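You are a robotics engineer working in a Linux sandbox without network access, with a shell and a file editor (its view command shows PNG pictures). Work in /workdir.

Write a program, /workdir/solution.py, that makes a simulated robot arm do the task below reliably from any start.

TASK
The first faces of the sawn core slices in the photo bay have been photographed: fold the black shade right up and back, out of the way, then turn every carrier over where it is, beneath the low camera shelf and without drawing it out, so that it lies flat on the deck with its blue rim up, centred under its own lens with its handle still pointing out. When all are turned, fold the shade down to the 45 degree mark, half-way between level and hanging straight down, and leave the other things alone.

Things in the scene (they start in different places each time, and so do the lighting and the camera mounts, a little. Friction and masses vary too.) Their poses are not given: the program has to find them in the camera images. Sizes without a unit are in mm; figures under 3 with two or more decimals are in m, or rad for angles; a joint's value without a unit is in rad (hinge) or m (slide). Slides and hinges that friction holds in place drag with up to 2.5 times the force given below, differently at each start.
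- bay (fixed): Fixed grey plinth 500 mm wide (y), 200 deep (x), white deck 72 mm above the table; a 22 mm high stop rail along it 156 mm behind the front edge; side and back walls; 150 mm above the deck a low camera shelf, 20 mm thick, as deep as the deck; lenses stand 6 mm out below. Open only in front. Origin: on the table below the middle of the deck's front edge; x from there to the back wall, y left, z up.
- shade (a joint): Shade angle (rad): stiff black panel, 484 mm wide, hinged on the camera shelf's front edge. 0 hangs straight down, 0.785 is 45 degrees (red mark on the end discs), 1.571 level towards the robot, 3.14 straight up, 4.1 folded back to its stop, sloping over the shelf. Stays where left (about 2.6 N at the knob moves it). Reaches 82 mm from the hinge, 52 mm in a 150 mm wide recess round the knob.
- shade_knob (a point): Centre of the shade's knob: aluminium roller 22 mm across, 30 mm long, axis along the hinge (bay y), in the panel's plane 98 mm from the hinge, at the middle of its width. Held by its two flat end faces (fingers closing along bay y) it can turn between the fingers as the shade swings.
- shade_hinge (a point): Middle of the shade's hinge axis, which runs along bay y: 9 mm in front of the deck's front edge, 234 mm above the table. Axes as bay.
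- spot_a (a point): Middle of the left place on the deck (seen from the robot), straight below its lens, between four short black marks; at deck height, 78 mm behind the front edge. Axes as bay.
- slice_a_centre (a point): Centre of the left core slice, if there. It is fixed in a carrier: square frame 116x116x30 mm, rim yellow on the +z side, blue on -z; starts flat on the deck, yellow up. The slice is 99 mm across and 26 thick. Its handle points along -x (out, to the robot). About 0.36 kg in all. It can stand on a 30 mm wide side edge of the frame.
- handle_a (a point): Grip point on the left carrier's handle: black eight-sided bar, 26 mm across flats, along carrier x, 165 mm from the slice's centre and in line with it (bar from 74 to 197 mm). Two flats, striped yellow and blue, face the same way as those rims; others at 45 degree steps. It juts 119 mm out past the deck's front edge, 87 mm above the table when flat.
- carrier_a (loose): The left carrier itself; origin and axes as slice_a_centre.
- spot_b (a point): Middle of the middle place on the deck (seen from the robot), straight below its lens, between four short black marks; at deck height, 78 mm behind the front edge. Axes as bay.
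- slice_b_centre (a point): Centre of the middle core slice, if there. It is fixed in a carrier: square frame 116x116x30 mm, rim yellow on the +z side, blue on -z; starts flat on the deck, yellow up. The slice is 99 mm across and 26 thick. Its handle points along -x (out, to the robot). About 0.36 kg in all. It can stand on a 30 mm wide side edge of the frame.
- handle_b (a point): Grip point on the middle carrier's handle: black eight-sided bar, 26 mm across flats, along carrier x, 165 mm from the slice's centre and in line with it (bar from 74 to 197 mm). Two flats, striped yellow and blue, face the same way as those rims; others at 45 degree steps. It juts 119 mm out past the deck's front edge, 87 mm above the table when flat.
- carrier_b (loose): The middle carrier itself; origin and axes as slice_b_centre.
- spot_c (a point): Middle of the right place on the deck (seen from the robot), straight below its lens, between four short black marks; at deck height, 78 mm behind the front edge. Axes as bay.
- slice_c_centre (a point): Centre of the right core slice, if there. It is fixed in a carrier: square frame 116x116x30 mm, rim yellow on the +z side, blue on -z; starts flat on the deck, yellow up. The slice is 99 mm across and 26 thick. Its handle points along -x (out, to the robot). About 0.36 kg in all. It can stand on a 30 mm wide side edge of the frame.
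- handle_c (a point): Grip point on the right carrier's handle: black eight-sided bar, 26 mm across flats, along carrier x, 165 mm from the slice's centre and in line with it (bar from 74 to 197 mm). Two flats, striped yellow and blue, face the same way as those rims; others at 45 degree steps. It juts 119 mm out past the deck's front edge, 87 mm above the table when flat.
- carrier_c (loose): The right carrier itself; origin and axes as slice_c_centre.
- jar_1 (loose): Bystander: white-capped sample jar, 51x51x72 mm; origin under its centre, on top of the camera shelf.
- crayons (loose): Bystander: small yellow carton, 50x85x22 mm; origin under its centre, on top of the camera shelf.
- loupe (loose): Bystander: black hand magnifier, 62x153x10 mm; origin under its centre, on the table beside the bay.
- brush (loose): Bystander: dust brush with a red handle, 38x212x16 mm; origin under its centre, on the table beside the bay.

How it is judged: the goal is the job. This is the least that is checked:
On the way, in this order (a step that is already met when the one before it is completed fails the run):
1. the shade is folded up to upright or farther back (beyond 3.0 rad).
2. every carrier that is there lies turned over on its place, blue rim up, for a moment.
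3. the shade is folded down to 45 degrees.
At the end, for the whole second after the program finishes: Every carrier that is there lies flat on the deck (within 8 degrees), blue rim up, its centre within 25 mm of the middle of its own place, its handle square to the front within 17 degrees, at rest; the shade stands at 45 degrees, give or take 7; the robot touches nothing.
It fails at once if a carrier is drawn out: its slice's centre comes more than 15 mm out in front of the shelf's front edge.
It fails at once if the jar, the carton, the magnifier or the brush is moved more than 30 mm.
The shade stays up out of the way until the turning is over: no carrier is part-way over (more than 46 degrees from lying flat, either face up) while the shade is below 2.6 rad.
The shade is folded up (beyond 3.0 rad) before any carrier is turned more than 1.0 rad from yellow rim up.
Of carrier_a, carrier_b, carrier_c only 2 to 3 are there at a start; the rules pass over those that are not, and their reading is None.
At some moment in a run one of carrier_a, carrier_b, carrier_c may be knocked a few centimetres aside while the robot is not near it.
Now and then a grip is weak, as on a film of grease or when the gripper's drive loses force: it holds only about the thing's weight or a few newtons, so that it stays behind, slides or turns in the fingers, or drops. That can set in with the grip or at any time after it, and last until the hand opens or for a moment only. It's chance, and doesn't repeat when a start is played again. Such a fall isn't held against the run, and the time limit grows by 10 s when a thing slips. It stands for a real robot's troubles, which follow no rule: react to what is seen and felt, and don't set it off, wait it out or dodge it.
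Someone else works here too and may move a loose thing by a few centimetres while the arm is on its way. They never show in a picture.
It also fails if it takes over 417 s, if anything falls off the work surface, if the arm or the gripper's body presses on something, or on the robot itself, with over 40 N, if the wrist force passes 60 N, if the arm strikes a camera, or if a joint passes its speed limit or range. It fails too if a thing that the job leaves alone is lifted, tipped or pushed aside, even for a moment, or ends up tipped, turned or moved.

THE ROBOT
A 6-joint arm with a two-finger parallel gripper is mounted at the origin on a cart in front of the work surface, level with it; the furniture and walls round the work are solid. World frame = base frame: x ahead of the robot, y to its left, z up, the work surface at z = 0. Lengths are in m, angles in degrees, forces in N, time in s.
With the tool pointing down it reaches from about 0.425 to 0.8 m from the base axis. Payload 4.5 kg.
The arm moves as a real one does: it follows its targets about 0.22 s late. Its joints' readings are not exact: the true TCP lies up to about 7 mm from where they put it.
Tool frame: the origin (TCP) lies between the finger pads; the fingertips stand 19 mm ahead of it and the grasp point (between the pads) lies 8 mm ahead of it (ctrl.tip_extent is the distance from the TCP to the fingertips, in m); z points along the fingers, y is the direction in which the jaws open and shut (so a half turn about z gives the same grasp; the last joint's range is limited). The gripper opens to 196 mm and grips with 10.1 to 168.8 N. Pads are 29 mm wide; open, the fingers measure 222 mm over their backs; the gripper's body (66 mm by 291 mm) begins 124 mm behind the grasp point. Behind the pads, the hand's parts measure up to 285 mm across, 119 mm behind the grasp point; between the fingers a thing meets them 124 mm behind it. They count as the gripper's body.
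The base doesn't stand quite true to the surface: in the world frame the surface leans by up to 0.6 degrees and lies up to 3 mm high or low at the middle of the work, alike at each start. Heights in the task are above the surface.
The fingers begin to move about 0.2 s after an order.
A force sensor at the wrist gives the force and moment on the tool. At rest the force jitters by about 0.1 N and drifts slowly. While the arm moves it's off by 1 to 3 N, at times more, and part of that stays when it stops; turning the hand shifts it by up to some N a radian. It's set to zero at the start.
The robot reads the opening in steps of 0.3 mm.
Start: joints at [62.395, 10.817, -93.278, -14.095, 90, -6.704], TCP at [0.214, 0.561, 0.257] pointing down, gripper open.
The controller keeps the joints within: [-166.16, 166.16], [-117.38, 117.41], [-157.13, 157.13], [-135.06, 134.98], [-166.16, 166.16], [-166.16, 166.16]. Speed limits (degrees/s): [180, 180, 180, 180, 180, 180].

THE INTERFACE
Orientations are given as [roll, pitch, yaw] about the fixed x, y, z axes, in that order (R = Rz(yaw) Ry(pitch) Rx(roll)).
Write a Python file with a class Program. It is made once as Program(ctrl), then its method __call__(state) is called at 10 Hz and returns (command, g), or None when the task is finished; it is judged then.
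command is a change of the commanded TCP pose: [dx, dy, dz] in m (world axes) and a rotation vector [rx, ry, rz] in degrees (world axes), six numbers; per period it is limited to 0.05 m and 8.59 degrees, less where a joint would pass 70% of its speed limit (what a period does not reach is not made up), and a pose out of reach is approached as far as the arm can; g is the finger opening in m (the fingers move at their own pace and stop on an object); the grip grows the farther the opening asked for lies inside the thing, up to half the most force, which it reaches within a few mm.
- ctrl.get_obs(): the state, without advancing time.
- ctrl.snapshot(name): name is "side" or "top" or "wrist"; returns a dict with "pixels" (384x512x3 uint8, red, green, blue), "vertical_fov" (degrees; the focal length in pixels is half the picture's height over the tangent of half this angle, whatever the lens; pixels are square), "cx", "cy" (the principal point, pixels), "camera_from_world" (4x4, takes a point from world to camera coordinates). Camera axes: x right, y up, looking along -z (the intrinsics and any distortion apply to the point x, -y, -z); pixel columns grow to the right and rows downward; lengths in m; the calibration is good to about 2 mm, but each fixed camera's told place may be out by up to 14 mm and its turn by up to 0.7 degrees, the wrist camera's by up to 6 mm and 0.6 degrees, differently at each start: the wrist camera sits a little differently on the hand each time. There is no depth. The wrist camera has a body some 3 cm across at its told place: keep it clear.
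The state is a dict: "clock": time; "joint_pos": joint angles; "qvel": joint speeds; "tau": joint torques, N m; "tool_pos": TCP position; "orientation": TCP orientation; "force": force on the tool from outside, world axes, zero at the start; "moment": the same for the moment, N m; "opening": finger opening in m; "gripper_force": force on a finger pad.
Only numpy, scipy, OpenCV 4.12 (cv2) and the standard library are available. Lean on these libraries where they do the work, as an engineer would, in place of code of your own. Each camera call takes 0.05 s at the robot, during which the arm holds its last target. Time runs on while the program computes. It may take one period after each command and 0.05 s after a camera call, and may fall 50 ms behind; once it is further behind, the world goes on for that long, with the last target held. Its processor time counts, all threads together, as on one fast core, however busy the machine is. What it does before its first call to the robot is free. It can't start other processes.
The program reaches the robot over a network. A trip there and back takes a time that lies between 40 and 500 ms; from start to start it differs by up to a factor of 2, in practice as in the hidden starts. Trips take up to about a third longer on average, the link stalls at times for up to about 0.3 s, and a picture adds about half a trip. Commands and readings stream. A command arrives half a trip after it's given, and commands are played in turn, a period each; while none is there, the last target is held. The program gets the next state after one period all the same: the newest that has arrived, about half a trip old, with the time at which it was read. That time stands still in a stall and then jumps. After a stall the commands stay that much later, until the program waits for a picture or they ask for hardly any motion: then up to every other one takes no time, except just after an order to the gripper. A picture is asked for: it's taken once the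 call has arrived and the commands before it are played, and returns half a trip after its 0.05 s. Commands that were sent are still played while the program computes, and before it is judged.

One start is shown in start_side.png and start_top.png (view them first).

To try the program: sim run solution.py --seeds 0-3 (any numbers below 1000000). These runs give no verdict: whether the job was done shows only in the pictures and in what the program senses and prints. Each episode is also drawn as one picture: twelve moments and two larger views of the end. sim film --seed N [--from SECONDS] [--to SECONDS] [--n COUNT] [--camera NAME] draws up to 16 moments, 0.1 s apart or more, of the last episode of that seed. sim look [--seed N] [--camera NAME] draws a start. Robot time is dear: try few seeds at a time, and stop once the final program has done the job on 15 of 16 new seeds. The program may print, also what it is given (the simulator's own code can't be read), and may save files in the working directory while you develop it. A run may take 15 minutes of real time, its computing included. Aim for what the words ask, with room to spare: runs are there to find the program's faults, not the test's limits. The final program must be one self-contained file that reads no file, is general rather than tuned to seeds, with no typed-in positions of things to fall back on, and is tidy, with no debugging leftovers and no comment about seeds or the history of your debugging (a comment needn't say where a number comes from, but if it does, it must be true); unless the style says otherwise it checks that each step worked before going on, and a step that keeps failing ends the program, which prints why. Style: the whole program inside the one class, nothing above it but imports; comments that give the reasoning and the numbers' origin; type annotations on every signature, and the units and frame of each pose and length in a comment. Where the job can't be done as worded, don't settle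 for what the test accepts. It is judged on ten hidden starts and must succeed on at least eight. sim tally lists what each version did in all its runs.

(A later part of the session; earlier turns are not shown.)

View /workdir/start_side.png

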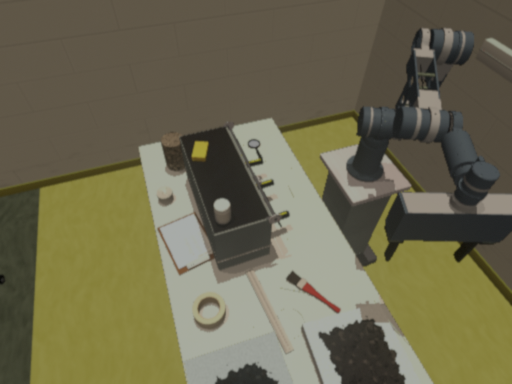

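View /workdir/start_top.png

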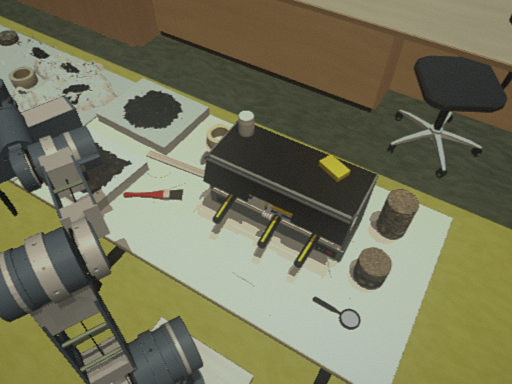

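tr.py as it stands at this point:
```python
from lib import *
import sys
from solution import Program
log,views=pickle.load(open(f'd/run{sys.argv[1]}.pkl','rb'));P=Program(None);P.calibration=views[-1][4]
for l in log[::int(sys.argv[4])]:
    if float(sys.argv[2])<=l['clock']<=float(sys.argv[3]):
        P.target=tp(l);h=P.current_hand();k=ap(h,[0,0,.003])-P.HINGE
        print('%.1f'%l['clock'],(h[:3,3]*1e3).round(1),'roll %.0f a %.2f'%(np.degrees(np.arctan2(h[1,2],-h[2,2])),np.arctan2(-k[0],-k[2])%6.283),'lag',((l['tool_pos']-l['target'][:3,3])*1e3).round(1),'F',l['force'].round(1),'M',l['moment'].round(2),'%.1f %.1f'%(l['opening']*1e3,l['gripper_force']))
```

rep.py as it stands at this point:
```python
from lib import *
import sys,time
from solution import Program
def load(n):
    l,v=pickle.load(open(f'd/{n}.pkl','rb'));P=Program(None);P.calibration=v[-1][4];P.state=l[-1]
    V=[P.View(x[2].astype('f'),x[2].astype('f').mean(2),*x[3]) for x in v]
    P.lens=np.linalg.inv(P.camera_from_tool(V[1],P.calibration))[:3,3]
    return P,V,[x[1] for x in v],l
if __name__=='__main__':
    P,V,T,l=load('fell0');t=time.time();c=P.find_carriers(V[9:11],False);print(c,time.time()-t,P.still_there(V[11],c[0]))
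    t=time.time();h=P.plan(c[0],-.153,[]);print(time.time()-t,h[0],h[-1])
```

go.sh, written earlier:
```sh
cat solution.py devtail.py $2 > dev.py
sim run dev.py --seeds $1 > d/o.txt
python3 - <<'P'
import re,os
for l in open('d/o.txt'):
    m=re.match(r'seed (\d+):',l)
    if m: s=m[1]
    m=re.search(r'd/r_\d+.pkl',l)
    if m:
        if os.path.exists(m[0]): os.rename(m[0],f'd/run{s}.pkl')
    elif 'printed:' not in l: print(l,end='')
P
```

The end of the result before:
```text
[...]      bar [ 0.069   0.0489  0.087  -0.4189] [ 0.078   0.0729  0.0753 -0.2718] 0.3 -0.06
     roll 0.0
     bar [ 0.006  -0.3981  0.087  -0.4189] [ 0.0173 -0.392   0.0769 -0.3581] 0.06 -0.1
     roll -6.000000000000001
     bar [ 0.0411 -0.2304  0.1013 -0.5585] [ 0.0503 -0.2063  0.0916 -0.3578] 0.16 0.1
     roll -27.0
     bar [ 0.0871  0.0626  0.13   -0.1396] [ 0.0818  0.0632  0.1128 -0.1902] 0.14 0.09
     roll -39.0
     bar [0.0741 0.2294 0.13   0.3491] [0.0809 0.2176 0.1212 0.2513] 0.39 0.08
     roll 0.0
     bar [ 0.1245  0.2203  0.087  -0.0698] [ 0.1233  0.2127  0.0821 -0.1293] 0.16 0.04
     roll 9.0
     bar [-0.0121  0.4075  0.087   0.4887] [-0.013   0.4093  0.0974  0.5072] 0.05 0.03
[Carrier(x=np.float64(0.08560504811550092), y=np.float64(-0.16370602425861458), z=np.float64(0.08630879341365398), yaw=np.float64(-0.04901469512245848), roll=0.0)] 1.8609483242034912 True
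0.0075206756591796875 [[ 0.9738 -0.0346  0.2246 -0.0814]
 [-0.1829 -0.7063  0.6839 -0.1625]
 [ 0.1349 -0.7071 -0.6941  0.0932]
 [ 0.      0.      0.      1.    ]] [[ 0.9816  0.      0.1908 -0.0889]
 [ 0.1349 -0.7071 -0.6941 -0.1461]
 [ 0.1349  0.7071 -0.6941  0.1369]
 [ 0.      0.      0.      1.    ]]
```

```bash
cd /workdir; sed -i "/print('     bar'/d;/print('     roll'/d" solution.py; time sh go.sh 2-3
```

```text
seed 2: ran (264.57 s, 10.18 s of it while the program computed)
  peaks (forces smoothed over 0.04 s; joint_speed as a share of its limit): {'wrist_N': 24.83, 'joint_speed': 0.43}; upsets: ['carrier_c knocked at 64.9 s']
     11.9 s  bay at (0.557, 0.038) m, yaw -0.118 rad; shade at 0.49 rad
     39.8 s  shade at 3.96 rad, wanted at 3.95
     45.1 s  carriers (x y z mm, yaw roll degrees): 82 -155 86 4 0 | 82 1 87 -1 0 | 83 146 86 -2 0
     71.1 s  carriers (x y z mm, yaw roll degrees): 48 -117 130 -3 -90 | 82 1 87 -1 0 | 83 147 86 -1 0
     91.9 s  carriers (x y z mm, yaw roll degrees): 78 -153 129 -0 -90 | 82 1 87 -1 0 | 83 147 86 -2 0
    118.7 s  carriers (x y z mm, yaw roll degrees): 79 -151 84 -1 -180 | 82 1 87 -1 0 | 83 147 86 -1 0
    143.4 s  carriers (x y z mm, yaw roll degrees): 79 -151 84 -1 -180 | 78 -0 130 -0 90 | 83 147 86 -2 0
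    167.9 s  carriers (x y z mm, yaw roll degrees): 79 -151 84 -1 -180 | 79 1 87 0 -180 | 83 147 86 -2 0
    193.3 s  carriers (x y z mm, yaw roll degrees): 79 -151 84 -1 -180 | 79 1 87 -0 -180 | 79 153 130 -0 90
    220.4 s  carriers (x y z mm, yaw roll degrees): 79 -151 84 -1 -180 | 79 1 87 0 -180 | 79 152 85 1 -180
    245.8 s  shade at 0.77 rad, wanted at 0.79
    251.0 s  carriers (x y z mm, yaw roll degrees): 79 1 86 0 -180
    256.4 s  carriers (x y z mm, yaw roll degrees): 79 4 86 1 -180
    261.7 s  carriers (x y z mm, yaw roll degrees): 79 1 86 0 -180
    261.7 s  giving up: the carriers are not all to be seen on the deck
seed 3: ran (280.79 s, 10.38 s of it while the program computed)
  peaks (forces smoothed over 0.04 s; joint_speed as a share of its limit): {'wrist_N': 18.8, 'joint_speed': 0.43}; upsets: ['carrier_c knocked at 36.8 s']
     11.3 s  bay at (0.547, 0.032) m, yaw 0.019 rad; shade at 0.33 rad
     39.2 s  shade at 3.95 rad, wanted at 3.95
     44.1 s  carriers (x y z mm, yaw roll degrees): 68 -115 86 -3 0 | 70 20 87 -15 0 | 78 153 86 2 0
     64.5 s  carriers (x y z mm, yaw roll degrees): 78 -154 86 -0 0 | 70 20 87 -16 0 | 78 153 86 2 0
     86.0 s  carriers (x y z mm, yaw roll degrees): 78 -154 86 -0 0 | 78 -0 87 -0 0 | 78 153 86 2 0
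    111.5 s  carriers (x y z mm, yaw roll degrees): 79 -152 130 0 -90 | 78 -0 87 -0 0 | 78 153 86 2 0
    138.0 s  carriers (x y z mm, yaw roll degrees): 80 -152 85 -1 -180 | 78 -0 87 -0 0 | 78 153 86 2 0
    162.2 s  carriers (x y z mm, yaw roll degrees): 80 -152 85 -1 -180 | 78 -1 131 0 90 | 78 153 86 2 0
    186.4 s  carriers (x y z mm, yaw roll degrees): 80 -152 85 -1 -180 | 78 -0 87 -0 -180 | 78 153 86 2 0
    211.5 s  carriers (x y z mm, yaw roll degrees): 80 -152 85 -1 -180 | 78 -1 87 -0 -180 | 79 151 130 -1 90
    238.1 s  carriers (x y z mm, yaw roll degrees): 80 -152 85 -1 -180 | 78 -1 87 -0 -180 | 80 151 85 1 -180
    263.3 s  shade at 0.77 rad, wanted at 0.79
    268.2 s  carriers (x y z mm, yaw roll degrees): 78 1 86 0 -180
    273.3 s  carriers (x y z mm, yaw roll degrees): 79 2 86 1 -180
    278.1 s  carriers (x y z mm, yaw roll degrees): 79 -0 86 0 -180
    278.1 s  giving up: the carriers are not all to be seen on the deck
seed 2 drawn, picture: /workdir/pics/film_17_2.png
seed 3 drawn, picture: /workdir/pics/film_17_3.png
2 run

real	6m54.589s
user	0m0.084s
sys	0m0.026s
```

```bash
cd /workdir; python3 tr.py 3 138 186 4 | cut -c1-150; python3 -c "
from rep import *
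P,V,T,l=load('run3');v=[V[i].rgb[:260] for i in(7,8,-2,-1,16,17,18,19,20)]
cv2.imwrite('d/a.png',np.vstack([np.hstack(v[i:i+3]) for i in range(0,len(v),3)])[:,:,::-1])"
```

View /workdir/d/a.png

View /workdir/pics/film_17_3.png

```text
139.3 [-169.9   60.1  270.1] roll -16 a 1.77 lag [-2.   0.5  1.8] F [-0.1 -0.2 -0.1] M [ 0.73  0.25 -0.01] 196.0 0.0
139.7 [-169.5   59.9  269.7] roll -16 a 1.77 lag [-16.8   3.3  13.4] F [-0.3 -0.2 -0.5] M [ 0.72  0.26 -0.  ] 191.3 0.0
140.1 [-159.9   57.7  262.1] roll -22 a 1.74 lag [-31.8   6.   25.2] F [ 0.2 -0.2  0.5] M [ 0.96  0.32 -0.02] 104.0 0.0
140.5 [-138.9   52.5  244.8] roll -34 a 1.63 lag [-28.3   2.6  60.7] F [ 0.8 -0.4  0.4] M [1.46 0.42 0.  ] 70.0 0.0
140.9 [-117.9   49.4  215.2] roll -44 a 1.38 lag [-16.1  -0.   74.1] F [-0.1  0.3 -0.7] M [1.83 0.53 0.01] 70.0 0.0
141.3 [-104.4   49.8  156.8] roll -45 a 0.87 lag [-4.1  0.9 21.5] F [ 0.7  0.3 -0.3] M [1.9  0.56 0.01] 70.0 0.0
141.7 [-100.4   49.1  136.8] roll -45 a 0.74 lag [-0.2  0.4  1.4] F [ 0.2 -0.3 -0.2] M [1.87 0.55 0.  ] 70.0 0.0
142.5 [-100.2   48.8  135.6] roll -45 a 0.73 lag [-0.9  3.6  3.7] F [-0.2  0.1 -0.2] M [ 1.85  0.54 -0.01] 70.0 0.0
142.9 [-99.8  47.5 134.2] roll -45 a 0.72 lag [-4.3 15.4 15.7] F [ 0.2  0.4 -0.1] M [ 1.86  0.56 -0.  ] 70.0 0.0
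143.3 [-97.6  39.8 126.5] roll -45 a 0.68 lag [-6.5 23.2 23.7] F [ 0.   0.3 -0.3] M [ 1.85  0.55 -0.01] 70.0 0.0
143.8 [-93.1  23.2 109.8] roll -45 a 0.58 lag [-4.3 15.6 15.9] F [ 0.5  0.1 -0.3] M [1.85 0.55 0.  ] 70.0 0.0
144.1 [-89.8  10.9  97.5] roll -45 a 0.52 lag [-1.   3.8  3.8] F [-0.5  0.1 -0.8] M [ 1.86  0.53 -0.01] 70.0 0.0
144.5 [-88.8   7.3  94.1] roll -45 a 0.51 lag [0.  0.3 0.3] F [ 0.3 -0.2 -0.2] M [ 1.84  0.55 -0.  ] 70.0 0.0
144.9 [-88.8   7.1  93.9] roll -45 a 0.51 lag [0.1 0.1 0.2] F [ 0.1 -0.3 -0.2] M [ 1.85  0.53 -0.  ] 70.0 0.0
145.3 [-88.8   7.1  93.9] roll -45 a 0.51 lag [0.1 0.1 0.1] F [ 0.1 -0.3 -0.1] M [ 1.84  0.55 -0.02] 36.9 0.0
145.8 [-88.6   6.9  94.3] roll -45 a 0.51 lag [ 0.3 -0.1  0. ] F [-0.5  0.5  1.4] M [ 1.75  0.57 -0.07] 25.5 84.3
146.1 [-88.6   6.9  94.3] roll -45 a 0.51 lag [ 0.3 -0.1 -7.7] F [-0.6  0.4  1.5] M [ 1.75  0.57 -0.06] 25.5 84.3
146.5 [-89.9   7.   96.8] roll -45 a 0.52 lag [-1.1  0.  -7.2] F [-0.   0.1 -4.1] M [ 2.55  1.3  -0.02] 25.5 84.2
146.9 [-89.    7.3 103.4] roll -45 a 0.54 lag [-0.1  0.3 -0.6] F [ 0.   0.4 -3.6] M [2.49 1.24 0.01] 25.5 84.2
147.3 [-88.8   7.1 104. ] roll -45 a 0.54 lag [ 0.   0.4 -1.9] F [-0.2  0.4 -3.7] M [2.5  1.25 0.  ] 25.5 84.2
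147.8 [-88.5   7.  105.2] roll -44 a 0.54 lag [ 0.5  1.1 -6.7] F [-0.3  0.1 -3.8] M [2.52 1.26 0.01] 25.5 84.2
148.2 [-88.8   6.4 109.1] roll -40 a 0.56 lag [  0.1   1.8 -11.4] F [-0.2  0.9 -4.2] M [2.32 1.23 0.01] 25.5 84.2
148.5 [-89.    5.3 116.1] roll -34 a 0.58 lag [  0.1   2.4 -14.4] F [-0.2 -0.  -4.4] M [1.98 1.23 0.01] 25.5 84.2
148.9 [-88.8   3.8 125.1] roll -25 a 0.62 lag [  0.3   2.9 -14.6] F [ 0.7 -0.  -4.2] M [1.47 1.19 0.01] 25.5 84.2
149.3 [-88.8   2.4 132.7] roll -16 a 0.65 lag [  0.3   3.5 -13.7] F [-0.1  0.  -3.9] M [0.96 1.21 0.01] 25.5 84.2
149.8 [-89.8  -0.1 140.9] roll -2 a 0.70 lag [-0.7  2.9 -8.9] F [ 0.2 -0.2 -3.9] M [0.13 1.21 0.02] 25.5 84.2
150.1 [-89.9  -2.3 146.4] roll 10 a 0.73 lag [-0.8  2.2 -3.7] F [ 0.3 -0.2 -3.4] M [-0.67  1.16  0.03] 25.5 84.3
150.5 [-89.8  -4.3 149.4] roll 22 a 0.74 lag [-0.7  1.3  0.6] F [ 0.8 -0.3 -3.9] M [-1.4   1.13  0.01] 25.5 84.3
150.9 [-89.7  -6.  149.4] roll 33 a 0.74 lag [-0.7  0.4  2.1] F [-0.6  0.  -3.5] M [-1.98  1.14  0.03] 25.5 84.3
151.3 [-89.7  -7.  148. ] roll 40 a 0.74 lag [-0.7 -0.2  1. ] F [ 0.2 -0.6 -4.3] M [-2.38  1.16  0.02] 25.5 84.3
151.7 [-89.   -6.9 147.2] roll 44 a 0.73 lag [-0.1  0.   0.3] F [ 0.4  0.1 -4. ] M [-2.54  1.13  0.02] 25.5 84.3
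152.1 [-88.9  -6.9 147.1] roll 45 a 0.73 lag [0.1 0.1 0.5] F [ 0.1  0.2 -3.9] M [-2.56  1.13  0.02] 25.5 84.3
152.5 [-88.9  -6.8 147.1] roll 45 a 0.73 lag [0.1 0.1 6. ] F [ 0.1  0.2 -3.9] M [-2.57  1.15  0.04] 25.5 84.3
152.9 [-88.7  -7.  144.6] roll 45 a 0.71 lag [ 0.3 -0.1  7.6] F [-0.1  0.  -3.9] M [-2.55  1.15  0.02] 25.5 84.3
153.3 [-88.8  -6.9 138.7] roll 45 a 0.68 lag [0.1 0.1 1.8] F [-0.   0.2 -3.4] M [-2.43  1.    0.07] 25.5 84.3
153.8 [-88.5  -6.9 137.5] roll 45 a 0.68 lag [0.4 0.1 0.5] F [-0.3  0.4 -1. ] M [-1.97  0.56  0.21] 25.5 84.3
154.2 [-88.6  -6.8 137.4] roll 45 a 0.67 lag [0.3 0.1 0.4] F [ 0.8  0.4 -1. ] M [-1.98  0.31  0.02] 25.5 84.3
154.5 [-88.7  -6.9 137.2] roll 45 a 0.68 lag [ 2.4  8.7 -8.3] F [ 0.4 -0.1 -0.2] M [-1.88  0.47  0.01] 69.7 0.0
154.9 [-90.   -8.3 138.1] roll 45 a 0.69 lag [  7.3  32.  -31.9] F [ 0.3  0.4 -0.5] M [-1.88  0.47  0.02] 70.0 0.0
155.3 [-94.4 -27.5 157.2] roll 45 a 0.82 lag [  5.5  21.3 -21.3] F [ 0.6 -0.5 -0.3] M [-1.89  0.47  0.01] 70.0 0.0
155.7 [-99.4 -45.7 175.6] roll 45 a 0.98 lag [ 0.9  2.9 -2.9] F [ 0.2 -0.  -0.5] M [-1.88  0.47  0.02] 70.0 0.0
156.1 [-100.3  -48.3  178.6] roll 45 a 1.01 lag [ 1.   0.3 -2.6] F [ 0.4 -0.4 -0.2] M [-1.88  0.48  0.  ] 70.0 0.0
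156.5 [-100.3  -48.5  178.8] roll 45 a 1.01 lag [ 16.1   0.7 -41.7] F [ 0.4 -0.5 -0.6] M [-1.91  0.47 -0.  ] 70.0 0.0
156.9 [-107.9  -48.7  198.7] roll 45 a 1.21 lag [ 12.3   0.4 -31.4] F [ 1.1 -0.  -1.3] M [-1.9   0.47  0.  ] 70.0 0.0
157.3 [-119.1  -48.6  227.8] roll 45 a 1.50 lag [ 1.2 -0.  -2.2] F [ 0.  -0.3 -0.4] M [-1.84  0.47  0.03] 70.0 0.0
157.8 [-120.3  -48.5  230. ] roll 45 a 1.52 lag [ 3.9  1.2 -3.2] F [ 0.5 -0.  -0.5] M [-1.88  0.47  0.  ] 70.0 0.0
158.1 [-120.8  -48.8  230.5] roll 45 a 1.52 lag [ 27.6   7.4 -22.4] F [ 0.1 -0.1 -1.4] M [-1.94  0.49 -0.  ] 70.0 0.0
158.5 [-134.9  -51.6  241.7] roll 37 a 1.61 lag [ 33.7   9.6 -27.7] F [ 0.3 -0.2 -0.1] M [-1.61  0.38 -0.  ] 147.4 0.0
158.9 [-159.9  -57.2  262. ] roll 22 a 1.74 lag [10.   3.2 -8.1] F [0.3 0.4 0.5] M [-0.97  0.29  0.01] 196.0 0.0
159.3 [-169.5  -59.8  269.8] roll 16 a 1.77 lag [ 0.5  0.2 -0.2] F [ 0.2  0.3 -0.3] M [-0.74  0.22 -0.  ] 196.0 0.0
160.2 [-169.9  -59.9  270.1] roll 16 a 1.77 lag [  0.2 -14.9  -0. ] F [ 0.2  0.2 -0.1] M [-0.74  0.23  0.02] 196.0 0.0
160.6 [-170.  -56.  270.] roll 15 a 1.77 lag [  0.6 -62.8  -0.8] F [-0.  -1.1 -0.7] M [-0.82  0.23 -0.01] 196.0 0.0
161.0 [-170.1  -23.8  269.6] roll 6 a 1.77 lag [  0.6 -76.5  -1.5] F [ 0.9 -0.2  0.9] M [-0.36  0.19 -0.  ] 196.0 0.0
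161.4 [-170.5   34.   269.7] roll -9 a 1.77 lag [ -0.3 -25.9  -0.7] F [ 0.4 -0.1  0.4] M [ 0.41  0.22 -0.  ] 196.0 0.0
161.8 [-170.2   57.8  270.2] roll -15 a 1.78 lag [-0.2 -2.2  0.2] F [ 0.1  0.3 -0.4] M [0.77 0.26 0.01] 196.0 0.0
163.4 [-169.9   60.1  270.1] roll -16 a 1.77 lag [-2.3  0.6  2. ] F [ 0.2 -0.2 -0.5] M [ 0.71  0.24 -0.  ] 196.0 0.0
163.8 [-169.9   60.   269.9] roll -16 a 1.77 lag [-19.    4.1  15. ] F [ 0.  -0.6 -0.1] M [ 0.72  0.25 -0.  ] 196.0 0.0
164.2 [-161.2   57.9  263.1] roll -21 a 1.74 lag [-35.1   7.5  27.9] F [-0.5  0.2  0.5] M [ 0.9   0.32 -0.01] 107.5 0.0
164.7 [-141.3   52.5  246.6] roll -33 a 1.65 lag [-35.5   3.5  53.4] F [ 0.  -0.2  0.3] M [1.41 0.42 0.01] 70.0 0.0
165.0 [-118.    48.4  221.5] roll -44 a 1.44 lag [-17.4   0.   42.4] F [ 0.6  1.1 -0.2] M [1.82 0.53 0.  ] 70.0 0.0
165.4 [-102.5   48.6  184.5] roll -45 a 1.06 lag [-2.1  0.8  5.3] F [ 0.4 -0.2 -0.3] M [1.9  0.54 0.02] 70.0 0.0
165.8 [-100.4   47.9  179.7] roll -45 a 1.01 lag [-0.1  0.6  0.8] F [ 0.1 -0.  -0.2] M [1.85 0.56 0.  ] 70.0 0.0
166.7 [-100.3   47.8  179.4] roll -45 a 1.01 lag [-2.6  9.2  9.5] F [ 0.1 -0.1 -0.1] M [ 1.85  0.55 -0.  ] 70.0 0.0
167.1 [-98.8  42.6 174.1] roll -45 a 0.96 lag [-5.5 19.5 19.9] F [0.1 0.2 0.2] M [ 1.84  0.56 -0.  ] 70.0 0.0
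167.5 [-95.1  29.2 160.6] roll -45 a 0.85 lag [-5.4 19.3 19.7] F [ 0.4  0.2 -0.2] M [ 1.85  0.55 -0.  ] 70.0 0.0
167.9 [-91.1  14.6 146. ] roll -45 a 0.74 lag [-2.3  8.4  8.5] F [ 0.2 -0.2 -0.3] M [ 1.86  0.55 -0.  ] 70.0 0.0
168.3 [-89.    6.9 138.5] roll -45 a 0.68 lag [-0.1  0.8  0.8] F [ 0.3  0.1 -0.2] M [1.84 0.55 0.01] 70.0 0.0
168.7 [-88.8   6.2 137.8] roll -45 a 0.68 lag [0.1 0.2 0.2] F [ 0.4  0.3 -0.1] M [1.84 0.54 0.  ] 70.0 0.0
169.1 [-88.9   6.2 137.8] roll -45 a 0.68 lag [0.1 0.1 0.1] F [ 0.4  0.2 -0.2] M [ 1.86  0.56 -0.01] 69.1 0.0
169.5 [-88.7   6.  138. ] roll -45 a 0.68 lag [ 0.2 -0.1  0.4] F [-0.2  0.4  1. ] M [ 1.69  0.63 -0.09] 25.5 84.3
169.9 [-88.7   6.  138. ] roll -45 a 0.68 lag [ 0.2 -0.  -3.2] F [-0.2  0.5  1. ] M [ 1.7   0.63 -0.09] 25.5 84.3
170.3 [-89.2   5.9 138.2] roll -45 a 0.68 lag [-0.3 -0.2 -8.7] F [ 1.1  0.3 -1.7] M [2.14 0.48 0.15] 25.5 84.3
170.7 [-89.3   6.3 143.9] roll -45 a 0.71 lag [-0.4  0.3 -3. ] F [ 0.6  0.2 -3.4] M [2.5  1.24 0.02] 25.5 84.3
171.1 [-88.9   6.3 146.9] roll -45 a 0.73 lag [-0.   0.2 -0.2] F [ 0.7 -0.1 -3.8] M [2.5  1.25 0.  ] 25.5 84.3
171.5 [-88.8   6.  147.2] roll -45 a 0.73 lag [ 0.2  0.5 -0.9] F [ 0.2  0.  -4.3] M [ 2.54  1.29 -0.  ] 25.5 84.3
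171.9 [-88.8   5.9 147.8] roll -43 a 0.73 lag [ 0.3  1.4 -1.8] F [ 0.2  0.4 -4. ] M [2.44 1.26 0.01] 25.5 84.3
172.3 [-89.    5.1 149.2] roll -37 a 0.74 lag [ 0.2  2.  -0.7] F [ 0.1  0.7 -4.2] M [2.15 1.23 0.  ] 25.5 84.3
172.7 [-89.1   3.7 150.1] roll -29 a 0.74 lag [0.1 2.3 2.7] F [-0.3  0.1 -3.7] M [1.7  1.23 0.01] 25.5 84.3
173.1 [-89.2   1.7 149. ] roll -17 a 0.74 lag [-0.   2.3  7.4] F [ 0.2 -0.1 -3.3] M [1.05 1.2  0.  ] 25.5 84.3
173.5 [-88.9  -0.4 145.2] roll -5 a 0.71 lag [ 0.3  1.9 12.1] F [ 0.5 -0.2 -3.5] M [0.26 1.14 0.01] 25.5 84.3
173.9 [-89.   -2.7 138.2] roll 8 a 0.68 lag [ 0.2  1.2 15. ] F [ 0.8 -0.2 -2.7] M [-0.56  1.13  0.01] 25.5 84.3
174.3 [-89.6  -4.4 129. ] roll 20 a 0.64 lag [-0.4  0.8 15. ] F [ 0.4 -0.2 -4.2] M [-1.24  1.16 -0.  ] 25.5 84.4
174.7 [-89.6  -6.  118.9] roll 30 a 0.60 lag [-0.5  0.1 11.6] F [ 0.5 -0.1 -3.5] M [-1.87  1.14  0.02] 25.5 84.4
175.1 [-89.4  -6.7 110.3] roll 39 a 0.56 lag [-0.3 -0.   6.1] F [-0.  -0.1 -3.8] M [-2.3   1.13  0.03] 25.5 84.4
175.5 [-88.9  -6.8 105.3] roll 44 a 0.55 lag [-0.   0.1  1.4] F [ 0.1 -0.1 -3.7] M [-2.53  1.14  0.01] 25.5 84.4
175.9 [-88.8  -6.8 104.2] roll 45 a 0.54 lag [0.1 0.1 0.2] F [ 0.5 -0.6 -3.8] M [-2.57  1.14  0.01] 25.5 84.4
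176.3 [-88.8  -6.8 104.1] roll 45 a 0.54 lag [0.1 0.1 4.3] F [ 0.4 -0.5 -3.7] M [-2.58  1.14  0.01] 25.5 84.4
176.7 [-88.5  -7.1 103.2] roll 45 a 0.54 lag [ 0.5 -0.2  9. ] F [ 0.7 -0.3 -3.5] M [-2.56  1.11  0.  ] 25.5 84.4
177.1 [-88.8  -6.9  96.7] roll 45 a 0.52 lag [0.1 0.  2.8] F [-0.1 -0.4 -3.7] M [-2.5   1.09  0.11] 25.5 84.4
177.5 [-88.3  -6.9  94.7] roll 45 a 0.51 lag [0.6 0.1 0.8] F [-0.7  0.3  1.3] M [-1.58  0.47  0.28] 25.5 84.3
177.9 [-88.3  -6.8  94.6] roll 45 a 0.51 lag [0.6 0.1 0.7] F [0.7 0.1 2.4] M [-1.39 -0.01 -0.02] 25.5 84.4
178.3 [-89.1  -6.8  93.8] roll 45 a 0.51 lag [ 0.1  1.1 -1.1] F [ 0.2 -0.3 -0.3] M [-1.88  0.47  0.01] 68.3 0.0
178.7 [-89.2  -6.8  93.8] roll 45 a 0.51 lag [  5.   21.1 -21. ] F [ 0.3 -0.3  0. ] M [-1.87  0.46 -0.01] 70.0 0.0
179.1 [-91.8 -16.3 103.2] roll 45 a 0.55 lag [  7.6  31.5 -31.4] F [ 0.2  0.3 -0.1] M [-1.88  0.46  0.01] 70.0 0.0
179.5 [-97.8 -39.2 126. ] roll 45 a 0.68 lag [ 2.4  9.5 -9.6] F [ 0.5 -0.5 -0.2] M [-1.88  0.47  0.01] 70.0 0.0
179.9 [-100.2  -47.8  135. ] roll 45 a 0.73 lag [ 0.1  0.8 -0.6] F [ 0.5 -0.3 -0.4] M [-1.89  0.47  0.02] 70.0 0.0
180.3 [-100.3  -48.4  135.7] roll 45 a 0.73 lag [  4.1   0.4 -19.4] F [ 0.6 -0.  -0.5] M [-1.87  0.47  0.01] 70.0 0.0
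180.7 [-101.3  -48.4  139.8] roll 45 a 0.76 lag [ 14.6   1.  -71. ] F [ 0.9 -0.1 -1.5] M [-1.94  0.48 -0.  ] 70.0 0.0
181.1 [-110.   -48.9  183.6] roll 45 a 1.09 lag [ 10.2   0.2 -46.5] F [ 0.  -0.6 -0.6] M [-1.88  0.46  0.01] 70.0 0.0
181.5 [-118.7  -48.7  224.8] roll 45 a 1.47 lag [ 1.6 -0.1 -5.2] F [ 0.8 -0.5  0.6] M [-1.82  0.47  0.02] 70.0 0.0
181.9 [-120.3  -48.4  229.9] roll 45 a 1.51 lag [ 1.   0.4 -1. ] F [ 0.2  0.  -0.4] M [-1.88  0.47  0.01] 70.0 0.0
182.3 [-120.4  -48.5  230.2] roll 45 a 1.52 lag [ 21.    5.8 -17.1] F [ 0.4  0.2 -0.8] M [-1.9   0.47 -0.  ] 70.0 0.0
182.7 [-130.2  -50.7  238. ] roll 39 a 1.58 lag [ 35.4   9.9 -29. ] F [ 0.6 -0.5 -0.9] M [-1.73  0.41 -0.  ] 128.9 0.0
183.1 [-154.3  -55.8  257.3] roll 25 a 1.71 lag [ 15.5   4.9 -12.8] F [ 0.4  0.2 -0.8] M [-1.13  0.29  0.  ] 195.1 0.0
183.5 [-168.9  -59.6  269.6] roll 17 a 1.77 lag [ 1.   0.4 -0.4] F [ 0.4  0.1 -0. ] M [-0.76  0.23  0.01] 196.0 0.0
184.4 [-169.9  -59.9  270.1] roll 16 a 1.77 lag [ 0.1 -6.7  0. ] F [ 0.6  0.1 -0.2] M [-0.76  0.2  -0.  ] 196.0 0.0
184.8 [-170.   -58.5  270.1] roll 16 a 1.77 lag [  0.5 -50.9  -0.6] F [ 0.8 -0.6 -0.5] M [-0.81  0.22 -0.01] 196.0 0.0
185.2 [-170.   -29.9  269.7] roll 8 a 1.77 lag [  0.7 -74.4  -1.4] F [ 0.6 -0.5 -0.1] M [-0.46  0.2  -0.01] 196.0 0.0
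185.6 [-170.9   23.   269.2] roll -6 a 1.77 lag [ -0.5 -36.9  -1.3] F [ 0.5 -0.  -0.2] M [0.32 0.22 0.01] 196.0 0.0
186.0 [-170.2   56.4  270.2] roll -15 a 1.77 lag [-0.2 -3.6  0.1] F [ 0.2  1.2 -0.7] M [0.77 0.25 0.01] 196.0 0.0
[ WARN:0@0.707] global loadsave.cpp:1063 imwrite_ Unsupported depth image for selected encoder is fallbacked to CV_8U.
```

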